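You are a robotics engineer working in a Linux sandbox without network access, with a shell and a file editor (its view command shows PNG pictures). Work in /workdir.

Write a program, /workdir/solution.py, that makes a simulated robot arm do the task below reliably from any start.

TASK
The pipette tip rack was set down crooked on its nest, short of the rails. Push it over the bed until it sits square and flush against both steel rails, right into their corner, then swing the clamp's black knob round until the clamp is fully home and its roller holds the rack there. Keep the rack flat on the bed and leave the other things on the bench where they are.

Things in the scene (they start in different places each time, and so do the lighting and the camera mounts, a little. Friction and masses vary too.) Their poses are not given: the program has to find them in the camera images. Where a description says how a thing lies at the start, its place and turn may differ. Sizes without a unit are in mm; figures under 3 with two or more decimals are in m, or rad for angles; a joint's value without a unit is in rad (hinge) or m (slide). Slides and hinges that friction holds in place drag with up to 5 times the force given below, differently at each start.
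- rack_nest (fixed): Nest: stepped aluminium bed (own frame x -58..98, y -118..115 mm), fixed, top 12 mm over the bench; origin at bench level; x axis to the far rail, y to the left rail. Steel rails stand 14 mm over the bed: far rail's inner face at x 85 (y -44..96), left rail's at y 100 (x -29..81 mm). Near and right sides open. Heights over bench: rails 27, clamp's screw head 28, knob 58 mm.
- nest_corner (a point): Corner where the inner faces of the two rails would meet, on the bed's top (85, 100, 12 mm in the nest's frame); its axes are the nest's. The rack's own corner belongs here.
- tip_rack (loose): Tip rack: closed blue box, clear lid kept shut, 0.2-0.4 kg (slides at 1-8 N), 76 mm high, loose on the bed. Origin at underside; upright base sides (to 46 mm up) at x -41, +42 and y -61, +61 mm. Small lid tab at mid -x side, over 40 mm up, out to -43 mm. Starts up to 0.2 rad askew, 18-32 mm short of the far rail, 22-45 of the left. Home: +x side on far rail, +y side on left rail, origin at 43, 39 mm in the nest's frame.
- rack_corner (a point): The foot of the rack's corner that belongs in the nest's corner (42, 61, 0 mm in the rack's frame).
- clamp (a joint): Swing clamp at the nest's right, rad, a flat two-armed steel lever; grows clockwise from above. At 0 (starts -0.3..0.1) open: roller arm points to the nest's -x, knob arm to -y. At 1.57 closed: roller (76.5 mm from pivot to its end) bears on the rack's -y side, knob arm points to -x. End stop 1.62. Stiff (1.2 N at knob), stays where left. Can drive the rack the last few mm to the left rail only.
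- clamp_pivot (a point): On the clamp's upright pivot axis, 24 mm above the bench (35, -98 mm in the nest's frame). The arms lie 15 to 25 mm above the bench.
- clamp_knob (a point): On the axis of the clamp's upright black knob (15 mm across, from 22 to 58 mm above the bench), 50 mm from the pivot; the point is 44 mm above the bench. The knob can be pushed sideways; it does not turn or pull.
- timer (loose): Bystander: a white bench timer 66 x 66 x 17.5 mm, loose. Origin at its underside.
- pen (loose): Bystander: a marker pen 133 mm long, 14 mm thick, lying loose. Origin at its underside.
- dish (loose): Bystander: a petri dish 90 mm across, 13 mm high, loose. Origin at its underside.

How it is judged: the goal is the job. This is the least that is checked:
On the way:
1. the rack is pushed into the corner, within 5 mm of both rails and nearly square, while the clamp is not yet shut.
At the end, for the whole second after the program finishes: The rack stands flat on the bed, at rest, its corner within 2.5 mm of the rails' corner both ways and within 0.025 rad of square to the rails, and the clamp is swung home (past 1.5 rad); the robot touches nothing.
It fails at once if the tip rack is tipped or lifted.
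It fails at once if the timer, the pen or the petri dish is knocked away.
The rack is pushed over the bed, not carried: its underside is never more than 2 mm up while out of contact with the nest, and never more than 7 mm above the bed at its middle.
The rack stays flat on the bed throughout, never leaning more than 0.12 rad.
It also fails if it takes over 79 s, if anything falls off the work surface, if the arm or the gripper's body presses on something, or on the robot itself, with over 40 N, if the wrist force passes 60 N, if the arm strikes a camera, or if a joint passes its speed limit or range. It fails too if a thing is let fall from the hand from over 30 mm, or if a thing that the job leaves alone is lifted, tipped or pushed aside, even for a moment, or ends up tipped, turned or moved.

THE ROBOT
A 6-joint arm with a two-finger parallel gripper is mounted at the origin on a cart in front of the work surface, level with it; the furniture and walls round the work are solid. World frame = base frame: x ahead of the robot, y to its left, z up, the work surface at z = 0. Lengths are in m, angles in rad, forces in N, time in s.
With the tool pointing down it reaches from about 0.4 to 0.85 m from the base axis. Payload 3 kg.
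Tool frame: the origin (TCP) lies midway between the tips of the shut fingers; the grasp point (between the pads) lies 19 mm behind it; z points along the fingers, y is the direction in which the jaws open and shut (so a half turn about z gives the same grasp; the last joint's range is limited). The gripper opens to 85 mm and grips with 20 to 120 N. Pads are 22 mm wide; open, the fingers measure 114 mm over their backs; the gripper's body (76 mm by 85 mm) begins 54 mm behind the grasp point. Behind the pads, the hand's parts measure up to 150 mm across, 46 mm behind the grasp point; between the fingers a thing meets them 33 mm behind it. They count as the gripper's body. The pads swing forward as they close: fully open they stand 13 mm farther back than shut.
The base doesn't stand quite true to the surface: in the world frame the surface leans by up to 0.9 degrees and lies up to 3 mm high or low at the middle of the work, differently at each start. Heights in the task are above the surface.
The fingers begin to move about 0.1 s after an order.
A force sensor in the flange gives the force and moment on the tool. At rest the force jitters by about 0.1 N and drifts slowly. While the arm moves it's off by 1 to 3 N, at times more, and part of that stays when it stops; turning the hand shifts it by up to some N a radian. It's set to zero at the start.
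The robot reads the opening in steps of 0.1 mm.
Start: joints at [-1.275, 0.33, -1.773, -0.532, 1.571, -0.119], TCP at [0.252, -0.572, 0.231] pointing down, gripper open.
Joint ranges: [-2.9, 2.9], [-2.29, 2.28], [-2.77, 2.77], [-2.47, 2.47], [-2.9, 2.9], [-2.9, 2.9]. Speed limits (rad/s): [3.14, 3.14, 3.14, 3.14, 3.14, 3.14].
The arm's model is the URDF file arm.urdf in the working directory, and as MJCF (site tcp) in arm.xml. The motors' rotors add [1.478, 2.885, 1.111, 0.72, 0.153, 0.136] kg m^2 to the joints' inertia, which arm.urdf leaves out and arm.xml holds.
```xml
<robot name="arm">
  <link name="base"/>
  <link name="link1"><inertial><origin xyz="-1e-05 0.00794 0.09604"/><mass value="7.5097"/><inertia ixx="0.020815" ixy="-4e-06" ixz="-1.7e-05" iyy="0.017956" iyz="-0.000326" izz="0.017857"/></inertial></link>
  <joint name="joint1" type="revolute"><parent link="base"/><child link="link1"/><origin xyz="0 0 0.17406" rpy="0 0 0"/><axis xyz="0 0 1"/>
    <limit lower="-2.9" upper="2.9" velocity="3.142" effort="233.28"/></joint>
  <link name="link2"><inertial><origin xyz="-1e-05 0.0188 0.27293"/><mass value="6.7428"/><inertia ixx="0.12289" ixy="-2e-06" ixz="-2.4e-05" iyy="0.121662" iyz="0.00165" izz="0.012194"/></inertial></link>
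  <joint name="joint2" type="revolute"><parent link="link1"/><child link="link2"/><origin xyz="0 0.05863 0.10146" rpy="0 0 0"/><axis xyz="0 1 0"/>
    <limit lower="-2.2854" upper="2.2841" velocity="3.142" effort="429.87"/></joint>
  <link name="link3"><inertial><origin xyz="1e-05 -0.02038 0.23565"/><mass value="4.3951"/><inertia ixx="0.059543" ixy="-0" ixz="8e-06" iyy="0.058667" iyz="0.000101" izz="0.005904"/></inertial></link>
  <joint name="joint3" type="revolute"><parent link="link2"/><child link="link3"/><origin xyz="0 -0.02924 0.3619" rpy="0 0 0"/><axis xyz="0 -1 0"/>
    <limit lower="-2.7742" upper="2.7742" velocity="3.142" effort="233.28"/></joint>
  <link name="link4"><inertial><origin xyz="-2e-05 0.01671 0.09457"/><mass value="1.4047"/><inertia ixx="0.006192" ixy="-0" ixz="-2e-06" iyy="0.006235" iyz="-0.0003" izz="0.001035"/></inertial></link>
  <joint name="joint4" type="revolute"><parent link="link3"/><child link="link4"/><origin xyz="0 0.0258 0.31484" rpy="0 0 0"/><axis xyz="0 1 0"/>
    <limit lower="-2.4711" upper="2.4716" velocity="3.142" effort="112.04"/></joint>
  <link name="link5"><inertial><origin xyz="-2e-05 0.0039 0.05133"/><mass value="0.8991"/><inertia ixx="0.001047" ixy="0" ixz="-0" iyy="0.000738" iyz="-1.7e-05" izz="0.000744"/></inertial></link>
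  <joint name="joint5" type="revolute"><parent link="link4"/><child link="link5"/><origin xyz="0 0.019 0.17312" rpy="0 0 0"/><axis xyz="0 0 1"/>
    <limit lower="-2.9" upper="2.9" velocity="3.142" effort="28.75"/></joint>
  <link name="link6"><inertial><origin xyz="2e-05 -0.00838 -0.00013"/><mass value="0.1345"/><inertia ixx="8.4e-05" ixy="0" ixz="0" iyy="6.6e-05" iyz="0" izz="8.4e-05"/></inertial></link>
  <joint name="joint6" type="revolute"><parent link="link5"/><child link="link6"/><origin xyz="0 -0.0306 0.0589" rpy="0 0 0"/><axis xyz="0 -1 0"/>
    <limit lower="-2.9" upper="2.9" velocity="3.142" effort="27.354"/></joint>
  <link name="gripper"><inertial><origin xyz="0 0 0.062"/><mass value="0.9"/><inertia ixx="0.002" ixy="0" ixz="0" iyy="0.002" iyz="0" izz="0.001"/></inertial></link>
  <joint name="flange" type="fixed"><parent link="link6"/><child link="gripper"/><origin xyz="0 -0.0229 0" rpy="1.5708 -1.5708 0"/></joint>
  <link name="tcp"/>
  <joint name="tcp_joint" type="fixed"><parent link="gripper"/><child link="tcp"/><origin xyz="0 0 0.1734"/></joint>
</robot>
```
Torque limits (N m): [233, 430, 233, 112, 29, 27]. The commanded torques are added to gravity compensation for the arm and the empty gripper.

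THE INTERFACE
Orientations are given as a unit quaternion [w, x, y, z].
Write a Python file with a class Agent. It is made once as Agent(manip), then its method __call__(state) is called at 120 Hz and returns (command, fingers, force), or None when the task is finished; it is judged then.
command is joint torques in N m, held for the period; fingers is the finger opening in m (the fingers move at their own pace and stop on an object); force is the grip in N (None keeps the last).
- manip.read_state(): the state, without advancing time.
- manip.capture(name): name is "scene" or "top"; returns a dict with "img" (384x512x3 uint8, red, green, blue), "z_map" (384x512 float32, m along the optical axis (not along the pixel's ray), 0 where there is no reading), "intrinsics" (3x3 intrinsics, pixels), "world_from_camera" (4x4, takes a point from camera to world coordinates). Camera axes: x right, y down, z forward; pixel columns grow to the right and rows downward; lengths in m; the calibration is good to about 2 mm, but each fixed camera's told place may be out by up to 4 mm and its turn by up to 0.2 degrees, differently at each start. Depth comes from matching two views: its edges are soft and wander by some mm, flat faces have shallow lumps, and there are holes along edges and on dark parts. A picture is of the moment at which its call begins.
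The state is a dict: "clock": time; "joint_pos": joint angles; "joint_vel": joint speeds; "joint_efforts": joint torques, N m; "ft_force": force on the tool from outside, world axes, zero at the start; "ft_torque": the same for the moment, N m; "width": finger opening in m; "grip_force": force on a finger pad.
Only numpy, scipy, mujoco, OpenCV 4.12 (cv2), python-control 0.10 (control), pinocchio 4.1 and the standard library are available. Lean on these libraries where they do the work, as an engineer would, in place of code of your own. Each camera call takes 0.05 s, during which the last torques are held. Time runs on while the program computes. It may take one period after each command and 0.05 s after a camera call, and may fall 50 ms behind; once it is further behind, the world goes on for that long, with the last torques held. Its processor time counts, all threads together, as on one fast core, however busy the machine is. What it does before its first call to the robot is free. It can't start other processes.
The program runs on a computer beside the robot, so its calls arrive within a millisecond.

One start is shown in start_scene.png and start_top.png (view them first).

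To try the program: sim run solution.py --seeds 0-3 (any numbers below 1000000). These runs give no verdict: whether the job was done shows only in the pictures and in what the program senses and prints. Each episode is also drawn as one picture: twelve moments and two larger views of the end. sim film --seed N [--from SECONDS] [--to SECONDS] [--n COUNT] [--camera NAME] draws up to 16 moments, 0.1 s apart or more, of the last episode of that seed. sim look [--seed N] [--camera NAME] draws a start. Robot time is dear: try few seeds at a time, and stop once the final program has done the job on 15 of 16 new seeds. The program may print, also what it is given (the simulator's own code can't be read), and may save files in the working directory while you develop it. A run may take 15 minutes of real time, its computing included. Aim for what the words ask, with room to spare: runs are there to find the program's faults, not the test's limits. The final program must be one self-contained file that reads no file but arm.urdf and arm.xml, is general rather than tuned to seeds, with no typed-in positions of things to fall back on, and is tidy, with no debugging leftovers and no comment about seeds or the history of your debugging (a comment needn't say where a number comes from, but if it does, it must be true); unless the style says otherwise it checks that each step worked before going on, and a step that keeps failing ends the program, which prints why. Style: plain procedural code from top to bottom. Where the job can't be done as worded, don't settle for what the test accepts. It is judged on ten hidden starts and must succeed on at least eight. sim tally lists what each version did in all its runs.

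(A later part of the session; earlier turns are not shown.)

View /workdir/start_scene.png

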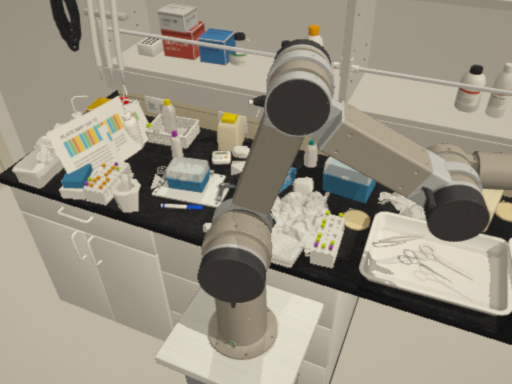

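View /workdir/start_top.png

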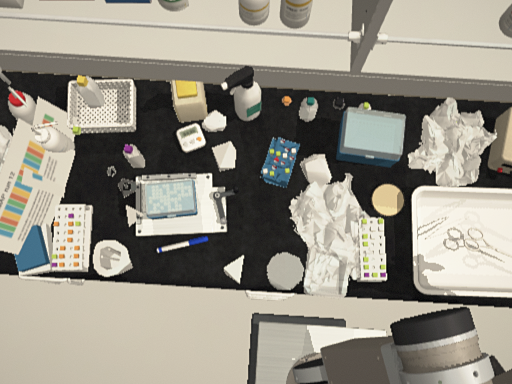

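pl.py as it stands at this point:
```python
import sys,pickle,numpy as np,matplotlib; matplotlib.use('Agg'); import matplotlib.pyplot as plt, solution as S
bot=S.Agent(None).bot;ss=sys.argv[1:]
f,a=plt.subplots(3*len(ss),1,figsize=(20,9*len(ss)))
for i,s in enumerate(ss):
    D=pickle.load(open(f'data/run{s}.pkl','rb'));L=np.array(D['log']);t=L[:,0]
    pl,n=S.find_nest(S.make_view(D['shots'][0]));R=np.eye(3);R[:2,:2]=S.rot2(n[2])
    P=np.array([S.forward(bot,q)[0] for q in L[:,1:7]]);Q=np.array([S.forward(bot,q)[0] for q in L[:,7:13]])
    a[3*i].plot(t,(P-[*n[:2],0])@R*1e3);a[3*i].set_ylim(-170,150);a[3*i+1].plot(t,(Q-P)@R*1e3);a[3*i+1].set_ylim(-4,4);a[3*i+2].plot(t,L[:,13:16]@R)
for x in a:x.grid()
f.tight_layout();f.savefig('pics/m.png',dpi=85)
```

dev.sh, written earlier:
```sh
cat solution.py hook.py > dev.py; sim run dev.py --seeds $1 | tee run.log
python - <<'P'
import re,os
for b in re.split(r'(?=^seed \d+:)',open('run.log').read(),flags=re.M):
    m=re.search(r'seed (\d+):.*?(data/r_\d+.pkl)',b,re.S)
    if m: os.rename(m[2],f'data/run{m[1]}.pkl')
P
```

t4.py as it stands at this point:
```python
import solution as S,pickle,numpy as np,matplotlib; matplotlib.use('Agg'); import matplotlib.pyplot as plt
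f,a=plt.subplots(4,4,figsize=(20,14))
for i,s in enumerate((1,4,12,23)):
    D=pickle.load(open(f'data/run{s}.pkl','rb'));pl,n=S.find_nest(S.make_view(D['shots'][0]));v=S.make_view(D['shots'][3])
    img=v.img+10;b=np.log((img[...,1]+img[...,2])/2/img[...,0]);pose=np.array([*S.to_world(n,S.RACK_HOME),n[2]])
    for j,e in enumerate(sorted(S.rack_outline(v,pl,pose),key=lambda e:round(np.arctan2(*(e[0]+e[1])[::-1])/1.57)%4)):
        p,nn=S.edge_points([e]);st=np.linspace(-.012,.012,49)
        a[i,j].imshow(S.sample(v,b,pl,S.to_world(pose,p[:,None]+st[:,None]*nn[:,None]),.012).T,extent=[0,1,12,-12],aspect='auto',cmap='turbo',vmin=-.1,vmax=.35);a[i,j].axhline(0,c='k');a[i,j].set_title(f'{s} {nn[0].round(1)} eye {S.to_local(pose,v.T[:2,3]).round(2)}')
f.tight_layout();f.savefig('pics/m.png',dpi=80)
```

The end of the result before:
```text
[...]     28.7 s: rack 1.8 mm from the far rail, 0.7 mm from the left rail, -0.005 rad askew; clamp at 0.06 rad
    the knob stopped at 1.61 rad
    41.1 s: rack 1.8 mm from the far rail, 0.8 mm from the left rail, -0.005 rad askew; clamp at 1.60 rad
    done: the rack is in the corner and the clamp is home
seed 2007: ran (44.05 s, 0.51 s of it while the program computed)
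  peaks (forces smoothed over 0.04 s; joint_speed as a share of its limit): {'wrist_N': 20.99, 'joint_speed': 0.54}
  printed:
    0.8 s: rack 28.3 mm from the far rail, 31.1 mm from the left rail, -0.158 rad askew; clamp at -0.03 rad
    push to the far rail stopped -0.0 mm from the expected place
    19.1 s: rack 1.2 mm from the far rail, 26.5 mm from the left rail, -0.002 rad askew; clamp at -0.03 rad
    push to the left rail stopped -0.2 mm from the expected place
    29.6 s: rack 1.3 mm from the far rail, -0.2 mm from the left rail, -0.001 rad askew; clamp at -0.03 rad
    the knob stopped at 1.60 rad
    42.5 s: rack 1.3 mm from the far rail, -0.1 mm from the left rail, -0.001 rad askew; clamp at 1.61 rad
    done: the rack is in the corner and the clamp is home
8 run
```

```bash
cd /workdir; bash dev.sh 2000 | grep askew; sed -i 's/(1,4,12,23)/((2000,2),(2000,3),(8,2),(8,3))/; s/for i,s in/for i,(s,k) in/; s/\[.shots.\]\[3\])/["shots"][k])/; s/pose=np.array(\[\*S.to_world(n,S.RACK_HOME),n\[2\]\])/pose=np.array([*S.to_world(n,[.043,S.find_rack_and_clamp(v,pl,n,(-.4,.2))[0][1]]),n[2]])/' t4.py; python t4.py; python pl.py 2000 >/dev/null; cp pics/m.png pics/m3.png; python t4.py
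```

View /workdir/pics/m.png

```text
    0.7 s: rack 25.7 mm from the far rail, 41.7 mm from the left rail, 0.040 rad askew; clamp at -0.18 rad
    17.9 s: rack 0.8 mm from the far rail, 42.5 mm from the left rail, -0.001 rad askew; clamp at -0.18 rad
    29.9 s: rack 0.6 mm from the far rail, 0.3 mm from the left rail, -0.015 rad askew; clamp at -0.18 rad
    43.0 s: rack 0.6 mm from the far rail, 0.3 mm from the left rail, -0.014 rad askew; clamp at 1.60 rad
```

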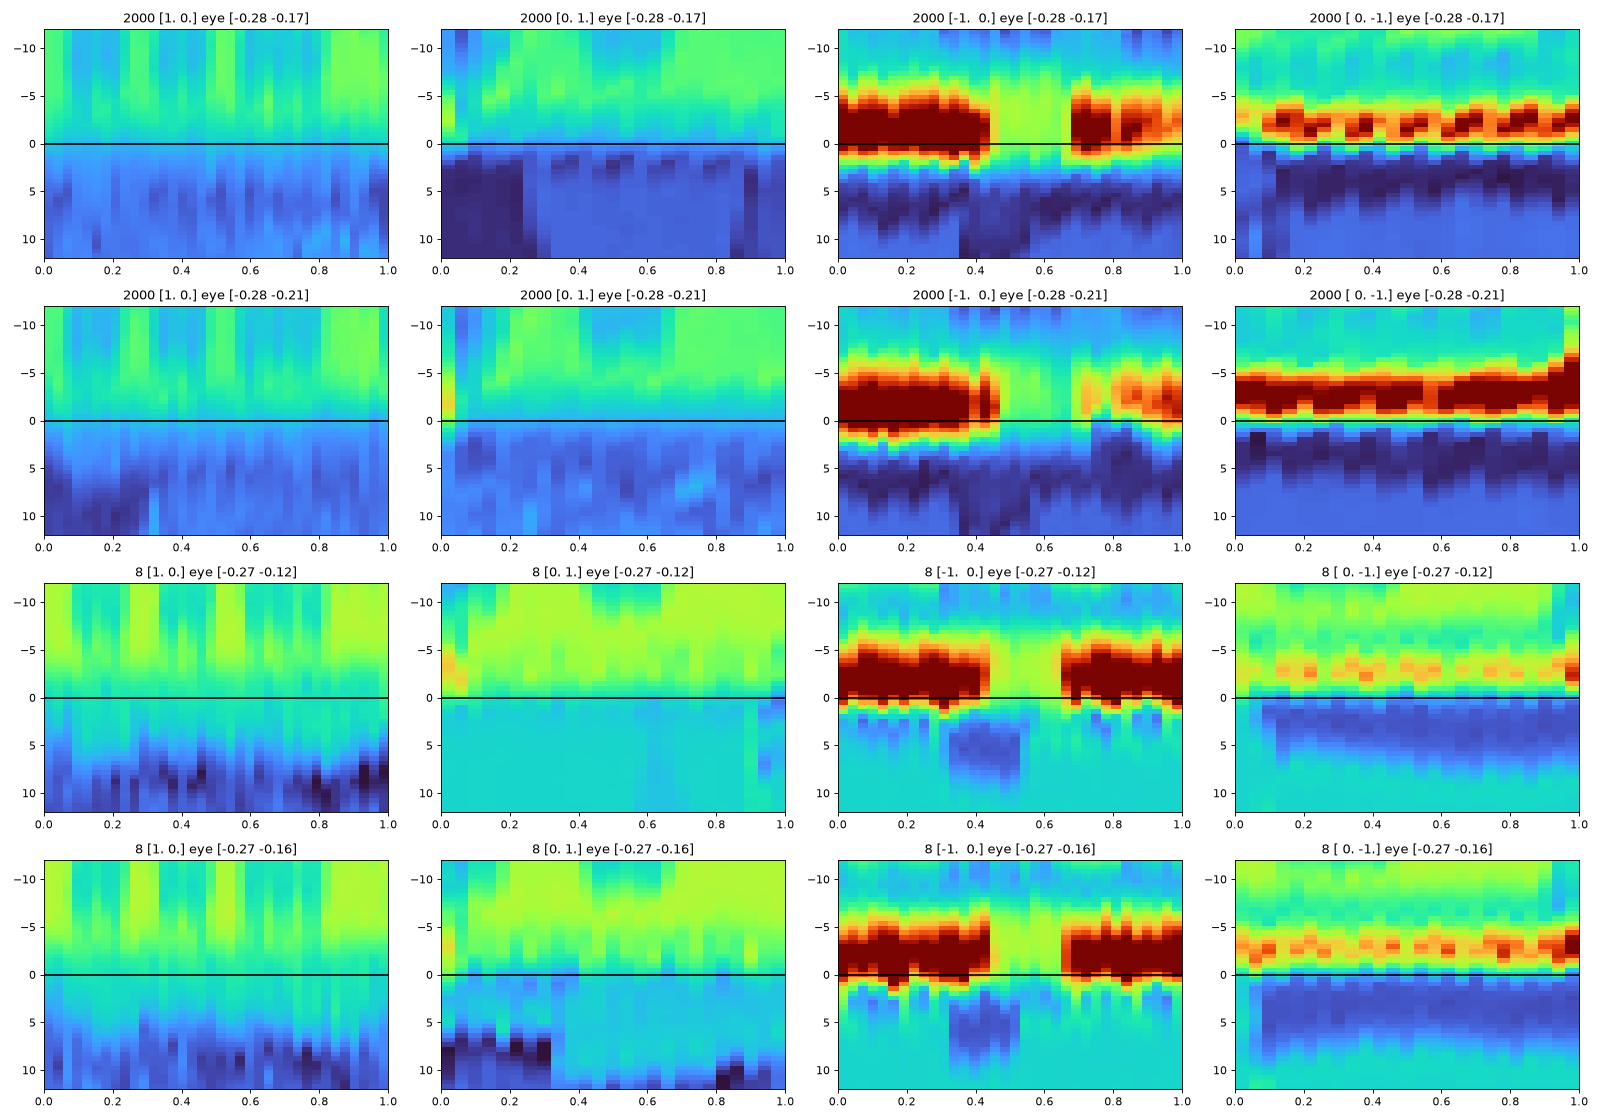

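```bash
cd /workdir; sim run solution.py --seeds 2008-2015 > f3.log; grep -v 'drawn\|printed' f3.log | grep -B1 -A0 'done\|giving\|seed\|peaks\|met ' | grep -v '^--'; grep -c 'push to' f3.log; sim film --seed 2008 --n 2 --camera top
```

```text
seed 2008: ran (45.68 s, 0.33 s of it while the program computed)
  peaks (forces smoothed over 0.04 s; joint_speed as a share of its limit): {'wrist_N': 22.14, 'joint_speed': 0.54}
    44.2 s: rack 0.8 mm from the far rail, 0.7 mm from the left rail, -0.008 rad askew; clamp at 1.60 rad
    done: the rack is in the corner and the clamp is home
seed 2009: ran (42.57 s, 0.41 s of it while the program computed)
  peaks (forces smoothed over 0.04 s; joint_speed as a share of its limit): {'wrist_N': 22.38, 'joint_speed': 0.54}
    41.1 s: rack 0.4 mm from the far rail, 0.5 mm from the left rail, -0.001 rad askew; clamp at 1.58 rad
    done: the rack is in the corner and the clamp is home
seed 2010: ran (43.45 s, 0.33 s of it while the program computed)
  peaks (forces smoothed over 0.04 s; joint_speed as a share of its limit): {'wrist_N': 22.52, 'joint_speed': 0.54}
    42.0 s: rack 1.3 mm from the far rail, 0.5 mm from the left rail, -0.003 rad askew; clamp at 1.59 rad
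    done: the rack is in the corner and the clamp is home
seed 2011: ran (43.13 s, 0.38 s of it while the program computed)
  peaks (forces smoothed over 0.04 s; joint_speed as a share of its limit): {'wrist_N': 21.96, 'joint_speed': 0.54}
    41.6 s: rack 0.7 mm from the far rail, -0.3 mm from the left rail, -0.000 rad askew; clamp at 1.62 rad
    done: the rack is in the corner and the clamp is home
seed 2012: ran (42.28 s, 0.25 s of it while the program computed)
  peaks (forces smoothed over 0.04 s; joint_speed as a share of its limit): {'wrist_N': 18.72, 'joint_speed': 0.54}
    40.8 s: rack 0.1 mm from the far rail, -0.2 mm from the left rail, -0.003 rad askew; clamp at 1.61 rad
    done: the rack is in the corner and the clamp is home
seed 2013: ran (44.7 s, 0.31 s of it while the program computed)
  peaks (forces smoothed over 0.04 s; joint_speed as a share of its limit): {'wrist_N': 18.27, 'joint_speed': 0.54}
    43.2 s: rack 0.3 mm from the far rail, -0.6 mm from the left rail, 0.003 rad askew; clamp at 1.62 rad
    done: the rack is in the corner and the clamp is home
seed 2014: ran (43.31 s, 0.27 s of it while the program computed)
  peaks (forces smoothed over 0.04 s; joint_speed as a share of its limit): {'wrist_N': 20.1, 'joint_speed': 0.54}
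    41.8 s: rack 1.6 mm from the far rail, 0.3 mm from the left rail, 0.009 rad askew; clamp at 1.58 rad
    done: the rack is in the corner and the clamp is home
seed 2015: ran (43.98 s, 0.37 s of it while the program computed)
  peaks (forces smoothed over 0.04 s; joint_speed as a share of its limit): {'wrist_N': 20.67, 'joint_speed': 0.54}
    42.5 s: rack 0.8 mm from the far rail, -0.9 mm from the left rail, -0.002 rad askew; clamp at 1.61 rad
    done: the rack is in the corner and the clamp is home
16
picture: /workdir/pics/part_0_2008.png
```

```bash
cd /workdir; for s in $(seq 2000 2015); do sim film --seed $s --n 2 --camera top; done >fl.log; python - <<'E'
import cv2,numpy as np
T=[]
for l in open('fl.log'):
    f=l.split()[-1];im=cv2.imread(f)
    if not T:print(im.shape);cv2.imwrite('pics/m2.png',im)
    T.append(im)
import pickle;pickle.dump(T,open('data/T.pkl','wb'))
E
sim tally
```

View /workdir/pics/m2.png

```text
(450, 1200, 3)
version 1, grab.py: 8 runs, on seeds 0-7; peak wrist force 0 N, highest fall 0 mm, largest shift of a thing to be left alone 0 mm
version 2, grab.py: 16 runs, on seeds 8-23; peak wrist force 0 N, highest fall 0 mm, largest shift of a thing to be left alone 0 mm
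version 3, dev.py: 2 runs, on seeds 1,4; peak wrist force 20 N, highest fall 0 mm, largest shift of a thing to be left alone 0 mm
version 4, dev.py: 4 runs, on seeds 1,4,12,23; peak wrist force 19 N, highest fall 0 mm, largest shift of a thing to be left alone 0 mm
version 5, dev.py: 6 runs, on seeds 0,2,8,12-13,21; peak wrist force 23 N, highest fall 0 mm, largest shift of a thing to be left alone 0 mm
version 6, solution.py: 8 runs, on seeds 1000-1007; peak wrist force 22 N, highest fall 0 mm, largest shift of a thing to be left alone 0 mm
version 7, solution.py as it stands: 16 runs, on seeds 2000-2015; peak wrist force 22 N, highest fall 0 mm, largest shift of a thing to be left alone 0 mm
version 8, dev.py: 1 runs, on seeds 2000; peak wrist force 18 N, highest fall 0 mm, largest shift of a thing to be left alone 0 mm
```

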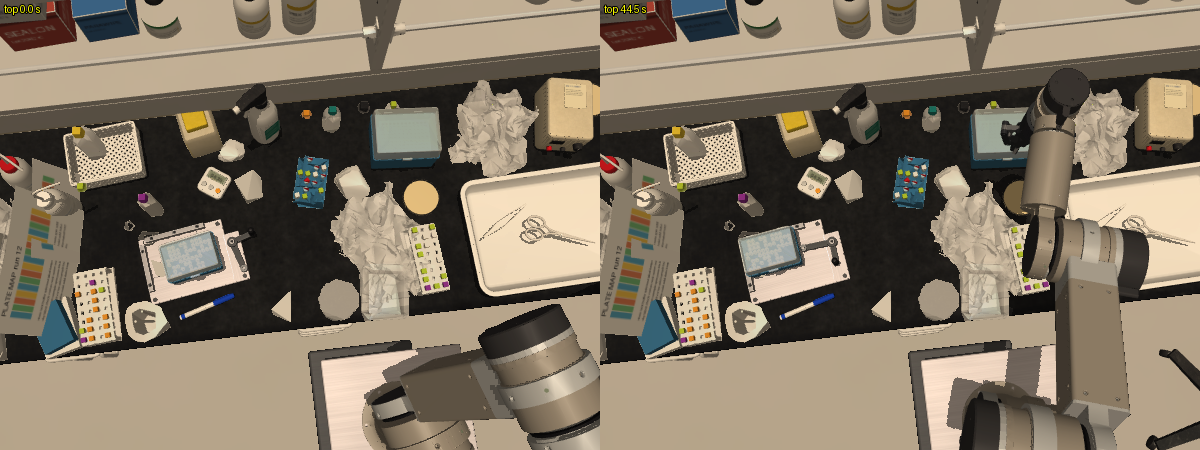

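```bash
cd /workdir; python - <<'E'
import cv2,numpy as np,pickle
T=[cv2.resize(im[170:350,710:950],None,fx=2,fy=2,interpolation=cv2.INTER_CUBIC) for im in pickle.load(open('data/T.pkl','rb'))]
cv2.imwrite('pics/m2.png',np.vstack([np.hstack(T[i:i+4]) for i in range(0,16,4)]))
E
sed -n '1,75p;/^def look/,$p' solution.py; grep -h -B1 done f2.log f3.log | grep rack.*askew | awk '{print $4,$10,$16,$21}' | tr '\n' ';'
```

View /workdir/pics/m2.png

```text
"""Seat the tip rack in the corner of its nest and swing the clamp home.

The top camera finds the nest, the rack and the clamp. Two spread fingertips push the rack low
down, first to the far rail and then to the left rail, each time until the wrist feels the rail.
One finger pad then walks the knob round to the end stop. A new picture checks every step.
Planar poses are (x, y, yaw); heights are above the bench.
"""
from types import SimpleNamespace

import cv2
import mujoco
import numpy as np
from scipy import ndimage, optimize
from scipy.interpolate import CubicSpline
from scipy.spatial.transform import Rotation

# Nest, rack and clamp, in the nest's frame.
BED_TOP = 0.012
RACK_TOP = 0.088
RACK_HALF = np.array([0.0415, 0.061])
RACK_HOME = np.array([0.043, 0.039])
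RACK_FACE_HOME = np.array([0.002, -0.022])  # the pushed faces of the seated rack
PIVOT = np.array([0.035, -0.098])
KNOB_ARM = 0.050
KNOB_RADIUS = 0.0075
CLAMP_STOP = 1.62
CLAMP_OPEN_SPAN = (-0.4, 0.2)
FAR, LEFT = 0, 1  # each rail goes by the nest axis that points at it
RAIL_NAMES = ("far rail", "left rail")

# Outlines as the camera sees them: clockwise stretches of the bed's edge, and the apparent
# half sizes of the rack's blue tint at three heights over the bed, fitted to pictures.
BED_EDGES = np.array([[(-0.058, -0.112), (-0.058, 0.110)], [(-0.053, 0.115), (0.093, 0.115)],
                      [(0.098, 0.112), (0.098, 0.100)], [(0.098, -0.050), (0.098, -0.080)],
                      [(0.093, -0.085), (0.065, -0.085)], [(0.060, -0.090), (0.060, -0.114)],
                      [(0.020, -0.118), (-0.053, -0.118)]])
RACK_RINGS = [((0.039, 0.0605), 0.012), ((0.044, 0.0635), 0.046), ((0.033, 0.0555), 0.076)]
CORNERS = np.array([(-1, -1), (-1, 1), (1, 1), (1, -1)])

# Hand.
PAD_HALF = 0.011
PUSH_OPENINGS = (0.050, 0.040)
KNOB_OPENING = 0.040
GRIP = 80.0
HOVER = RACK_TOP + 0.030
PUSH_HIGH = BED_TOP + 0.020  # fingertips clear the clamp and things beside the bed
PUSH_LOW = BED_TOP + 0.006  # fingertips press about level with the rails
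KNOB_TIP_HEIGHT = 0.036
STANDOFF = 0.014
OVERTRAVEL = 0.016  # how far a rail may lie from where the camera puts it

# Forces that end a guarded move.
BUMP_FORCE = 12.0
TOUCH_FORCE = 6.0
SEAT_FORCE = 15.0
STOP_FORCE = 17.0
JAM_FORCE = 28.0

# Arm.
PERIOD = 1 / 120
BANDWIDTH = 28.0
DRY_FRICTION = np.array([15.4, 28.3, 15.4, 7.5, 1.52, 1.31])  # measured on the moving arm
VISCOUS_FRICTION = np.array([8.0, 13.0, 7.5, 3.4, 0.81, 0.55])
PARK = np.array([-0.3, 0.05, -2.0, -0.48, 1.57, 0.0])
# First guesses for joints 2 to 5, with the wrist pointing away from the base or folded back
# towards it. Only the folded wrist can lean the hand back when the nest is near the base.
WRIST_OUT = (0.6, -2.3, -1.5, 1.57)
WRIST_IN = (0.9, -1.3, 2.1, -1.57)
# A posture is a wrist and the hand's lean, which keeps the knuckles and the palm off the rack.
PUSH_POSTURES = [(WRIST_OUT, 0.35), (WRIST_OUT, 0.28), (WRIST_IN, 0.44), (WRIST_IN, 0.52), (WRIST_IN, 0.61)]
KNOB_POSTURES = [(WRIST_OUT, 0.0), (WRIST_OUT, 0.13), (WRIST_OUT, 0.26)]


class Failure(Exception):
    """The job cannot go on; the message says why."""
def look(bot, find, what):
    """Take pictures with the arm at rest until `find` gives a result."""
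    for _ in range(3):
        yield from hold(bot, 0.1)
        yield np.zeros(6), bot.opening, GRIP  # held while the pictures are taken and studied
        found = find(make_view([bot.manip.capture("top") for _ in range(3)]))
        yield np.zeros(6), bot.opening, GRIP
        bot.target, bot.integral = bot.state["joint_pos"].copy(), np.zeros(6)
        if found is not None:
            return found
    raise Failure(f"cannot find {what} in the top camera's picture")


def inspect(bot, site):
    """Where the rack and the clamp are now."""
    rack, clamp = yield from look(
        bot, lambda view: find_rack_and_clamp(view, site.plane, site.nest, site.clamp_span), "the rack and the clamp")
    gaps = 1000 * (RACK_HOME - rack[:2])
    print(f"{bot.state['clock']:.1f} s: rack {gaps[FAR]:.1f} mm from the far rail, {gaps[LEFT]:.1f} mm from "
          f"the left rail, {rack[2]:.3f} rad askew; clamp at {clamp:.2f} rad")
    return rack, clamp


def is_against(rack, rail, reference):
    """Whether the rack looks square and on a rail.

    `reference` is what the camera read when the fingers had just felt that rail, or None if they
    have not. Comparing with it cancels the camera's own bias.
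    """
    return (reference is not None and abs(reference - RACK_HOME[rail]) < 0.004
            and abs(rack[rail] - reference) < 0.0012 and abs(rack[2]) < 0.025)


def feel_height(bot, site, pose, rack):
    """Touch the rack's lid lightly to correct the height that the camera gave."""
    if (yield from slide(bot, pose(rack[:2], RACK_TOP + 0.014)[0], 0.08, BUMP_FORCE)):
        raise Failure("the fingers met something above the rack's lid")
    yield from hold(bot, 0.2)
    if not (yield from slide(bot, pose(rack[:2], RACK_TOP - 0.014)[0], 0.012, TOUCH_FORCE)):
        raise Failure("the fingers did not meet the rack's lid")
    site.felt[2] += tcp_now(bot)[2] - pose(rack[:2], RACK_TOP)[0][2]
    site.height_known = True
    yield from rise(bot, pose(rack[:2], HOVER))


def push_rack(bot, site, rack, rail):
    """Push the rack against one rail with two fingertips. True if it stopped firmly where the rail should be."""
    ahead, heading, opening = np.eye(2)[rail], rail * np.pi / 2, PUSH_OPENINGS[rail]
    face = rack[:2] - rot2(rack[2]) @ (RACK_HALF * ahead)
    start = face - (STANDOFF + PAD_HALF + (opening / 2 + 0.015) * abs(np.tan(rack[2]))) * ahead
    seat = face + (RACK_FACE_HOME[rail] - face[rail]) * ahead
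    if rail == LEFT:  # creep towards the far rail, so that the rack stays on it
        seat[FAR] += 0.002
    end = seat - PAD_HALF * ahead
    line = np.linspace(start, end + OVERTRAVEL * ahead, 20)
    heights = np.interp(end[rail] - line[:, rail], [0.018, 0.035], [PUSH_LOW, PUSH_HIGH])

    def key_poses(lean, turn):
        stops = [(start, HOVER), (start, heights[0]), (seat, PUSH_LOW), (end, HOVER)]
        if not site.height_known:
            stops.insert(0, (rack[:2], HOVER))
        return [hand_pose(site, xy, height, heading, lean, turn, opening) for xy, height in stops]

    def pose(xy, height):
        return hand_pose(site, xy, height, heading, lean, turn, opening)

    lean, turn, first = choose_posture(bot, PUSH_POSTURES, key_poses)
    bot.opening = opening
    yield from swing(bot, first)
    if not site.height_known:
        yield from feel_height(bot, site, pose, rack)
        yield from slide(bot, pose(start, HOVER)[0], 0.12)

    seated = False
    if (yield from slide(bot, pose(start, heights[0])[0], 0.07, BUMP_FORCE)):
        print("the fingers met something on their way down beside the rack")
    else:
        yield from hold(bot, 0.2)
        stopped = yield from trace(bot, [pose(xy, h) for xy, h in zip(line, heights)], 0.016, SEAT_FORCE)
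        direction = np.array([*rot2(site.nest[2]) @ ahead, 0])
        beyond = (tcp_now(bot) - pose(seat, PUSH_LOW)[0]) @ direction + PAD_HALF * np.cos(lean)
        seated = stopped and abs(beyond) < OVERTRAVEL
        print(f"push to the {RAIL_NAMES[rail]} {'stopped' if stopped else 'met no stop'} "
              f"{1000 * beyond:+.1f} mm from the expected place")
        if seated:
            site.felt[rail] += beyond
        yield from slide(bot, tcp_now(bot) - 0.008 * direction, 0.03)
    yield from rise(bot, pose(start, HOVER))
    yield from swing(bot, PARK)
    return seated


def close_clamp(bot, site, clamp):
    """Straddle the knob and walk it round with one pad. True if it stopped firmly at the end stop."""
    lead = KNOB_OPENING / 2 - KNOB_RADIUS
    start, end = clamp - lead / KNOB_ARM, CLAMP_STOP + 0.12
    nearly = max(start + 0.05, CLAMP_STOP - 0.25)

    def knob_pose(angle, height, lean, turn):
        xy = PIVOT + rot2(-angle) @ [-lead, -KNOB_ARM]
        return hand_pose(site, xy, height, -np.pi / 2 - angle, lean, turn, KNOB_OPENING)

    def key_poses(lean, turn):
        stops = [(start, HOVER), *((a, KNOB_TIP_HEIGHT) for a in np.linspace(start, end, 4)), (end, HOVER)]
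        return [knob_pose(angle, height, lean, turn) for angle, height in stops]

    def arc(a, b):
        return [knob_pose(angle, KNOB_TIP_HEIGHT, lean, turn) for angle in np.linspace(a, b, 16)]

    lean, turn, first = choose_posture(bot, KNOB_POSTURES, key_poses)
    bot.opening = KNOB_OPENING
    yield from swing(bot, first)

    closed = False
    if (yield from slide(bot, knob_pose(start, KNOB_TIP_HEIGHT, lean, turn)[0], 0.07, BUMP_FORCE)):
        print("the fingers met something on their way down round the knob")
    else:
        yield from hold(bot, 0.2)
        # Turning the hand shifts the force reading, so the last stretch starts from a fresh zero.
        stopped = yield from trace(bot, arc(start, nearly), 0.025, JAM_FORCE)
        if not stopped:
            yield from hold(bot, 0.1)
            stopped = yield from trace(bot, arc(nearly, end), 0.010, STOP_FORCE)
        angles = np.arange(start, end, 0.02)
        tcp = tcp_now(bot)
        reached = min(angles, key=lambda a: np.linalg.norm(knob_pose(a, KNOB_TIP_HEIGHT, lean, turn)[0] - tcp))
        closed = stopped and reached > CLAMP_STOP - 0.08
        site.clamp_span = (reached - 0.5 if stopped else CLAMP_OPEN_SPAN[0], CLAMP_STOP + 0.1)
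        print(f"the knob {'stopped' if stopped else 'met no stop'} at {reached:.2f} rad")
        yield from trace(bot, arc(reached, reached - 0.2), 0.03)
    yield from rise(bot, knob_pose(start, HOVER, lean, turn))
    yield from swing(bot, PARK)
    return closed


def job(bot):
    plane, nest = yield from look(bot, find_nest, "the nest with its rack")
    # `felt` is what touch adds to the camera's idea of the nest's place, along the nest's axes.
    site = SimpleNamespace(plane=plane, nest=nest, felt=np.zeros(3), height_known=False,
                           clamp_span=CLAMP_OPEN_SPAN)
    rack, clamp = yield from inspect(bot, site)
    yield from swing(bot, PARK, arch=0.0)

    references, pushes = [None, None], 0
    while unseated := [rail for rail in (FAR, LEFT) if not is_against(rack, rail, references[rail])]:
        rail = unseated[0]
        if pushes == 4:
            raise Failure(f"the rack will not seat against the {RAIL_NAMES[rail]}")
        pushes += 1
        felt_rail = yield from push_rack(bot, site, rack, rail)
        rack, clamp = yield from inspect(bot, site)
        references[rail] = rack[rail] if felt_rail else None

    for _ in range(2):
        closed = yield from close_clamp(bot, site, clamp)
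        rack, clamp = yield from inspect(bot, site)
        if closed and clamp > 1.5:
            break
    else:
        raise Failure("the clamp will not go home")
    if not all(is_against(rack, rail, references[rail]) for rail in (FAR, LEFT)):
        raise Failure("the rack left the corner as the clamp closed")
    yield from hold(bot, 0.2)
    print("done: the rack is in the corner and the clamp is home")


class Agent:
    def __init__(self, manip):
        model = mujoco.MjModel.from_xml_path("arm.xml")
        model.opt.gravity[:] = 0  # the robot adds gravity compensation itself
        self.bot = SimpleNamespace(manip=manip, model=model, data=mujoco.MjData(model), state=None, target=None,
                                   integral=np.zeros(6), force=np.zeros(3), opening=0.085)
        self.commands = job(self.bot)

    def __call__(self, state):
        self.bot.state = state
        if self.bot.target is None:
            self.bot.target = state["joint_pos"].copy()
        try:
            return next(self.commands, None)
        except Failure as reason:
            print(f"giving up: {reason}")
            return None
0.6 0.3 -0.014 1.60;1.0 -0.9 0.001 1.60;1.0 1.2 -0.005 1.61;2.0 -0.3 -0.004 1.60;1.0 -0.6 -0.005 1.58;1.2 -0.1 -0.003 1.59;1.8 0.8 -0.005 1.60;1.3 -0.1 -0.001 1.61;0.8 0.7 -0.008 1.60;0.4 0.5 -0.001 1.58;1.3 0.5 -0.003 1.59;0.7 -0.3 -0.000 1.62;0.1 -0.2 -0.003 1.61;0.3 -0.6 0.003 1.62;1.6 0.3 0.009 1.58;0.8 -0.9 -0.002 1.61;
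```

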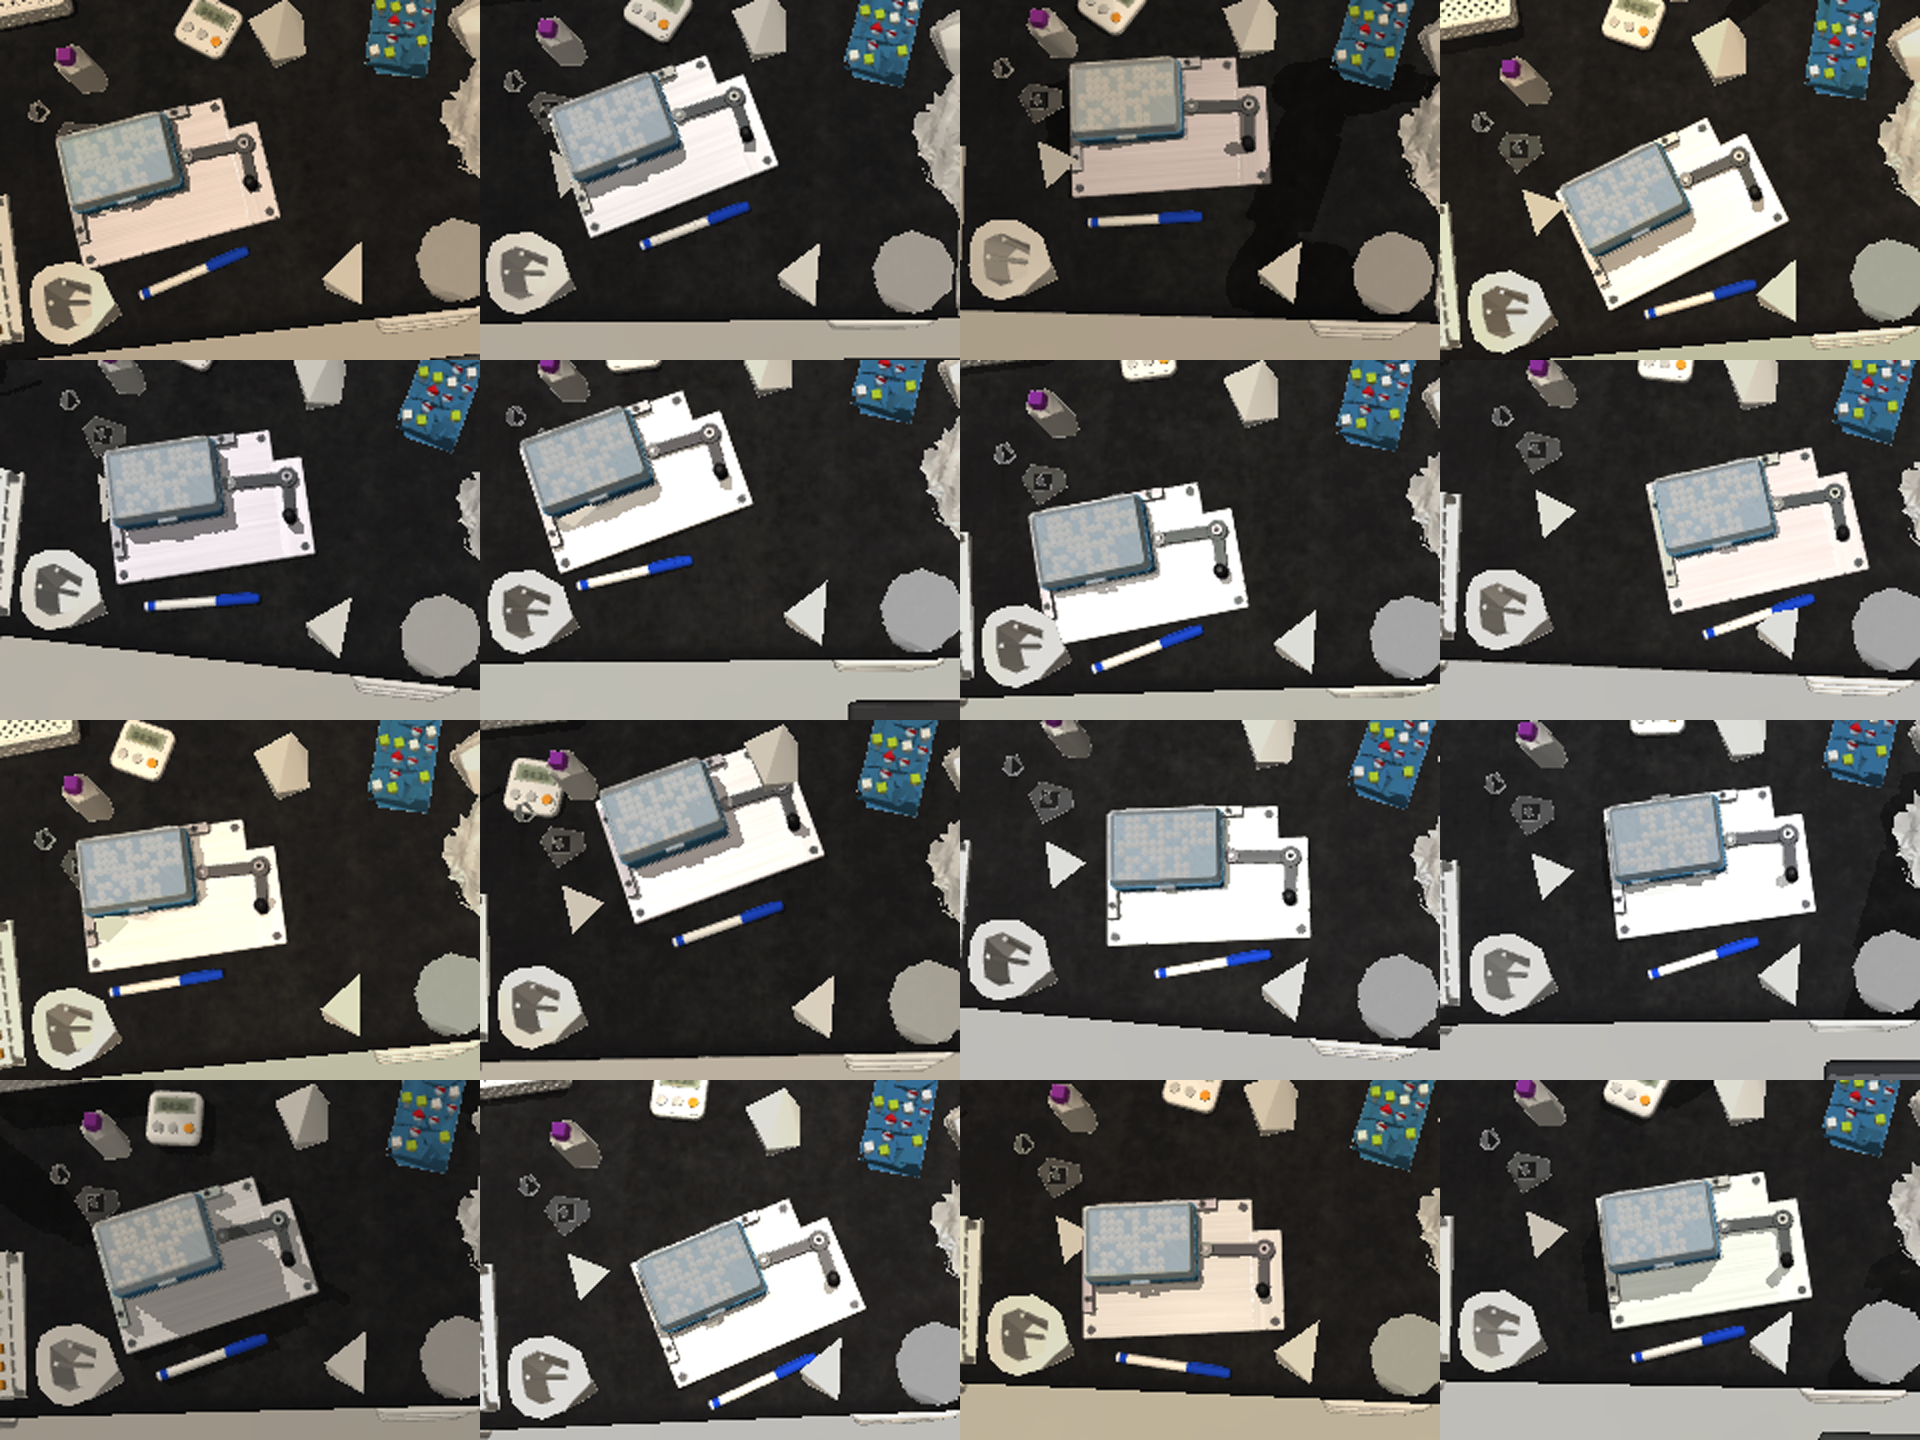

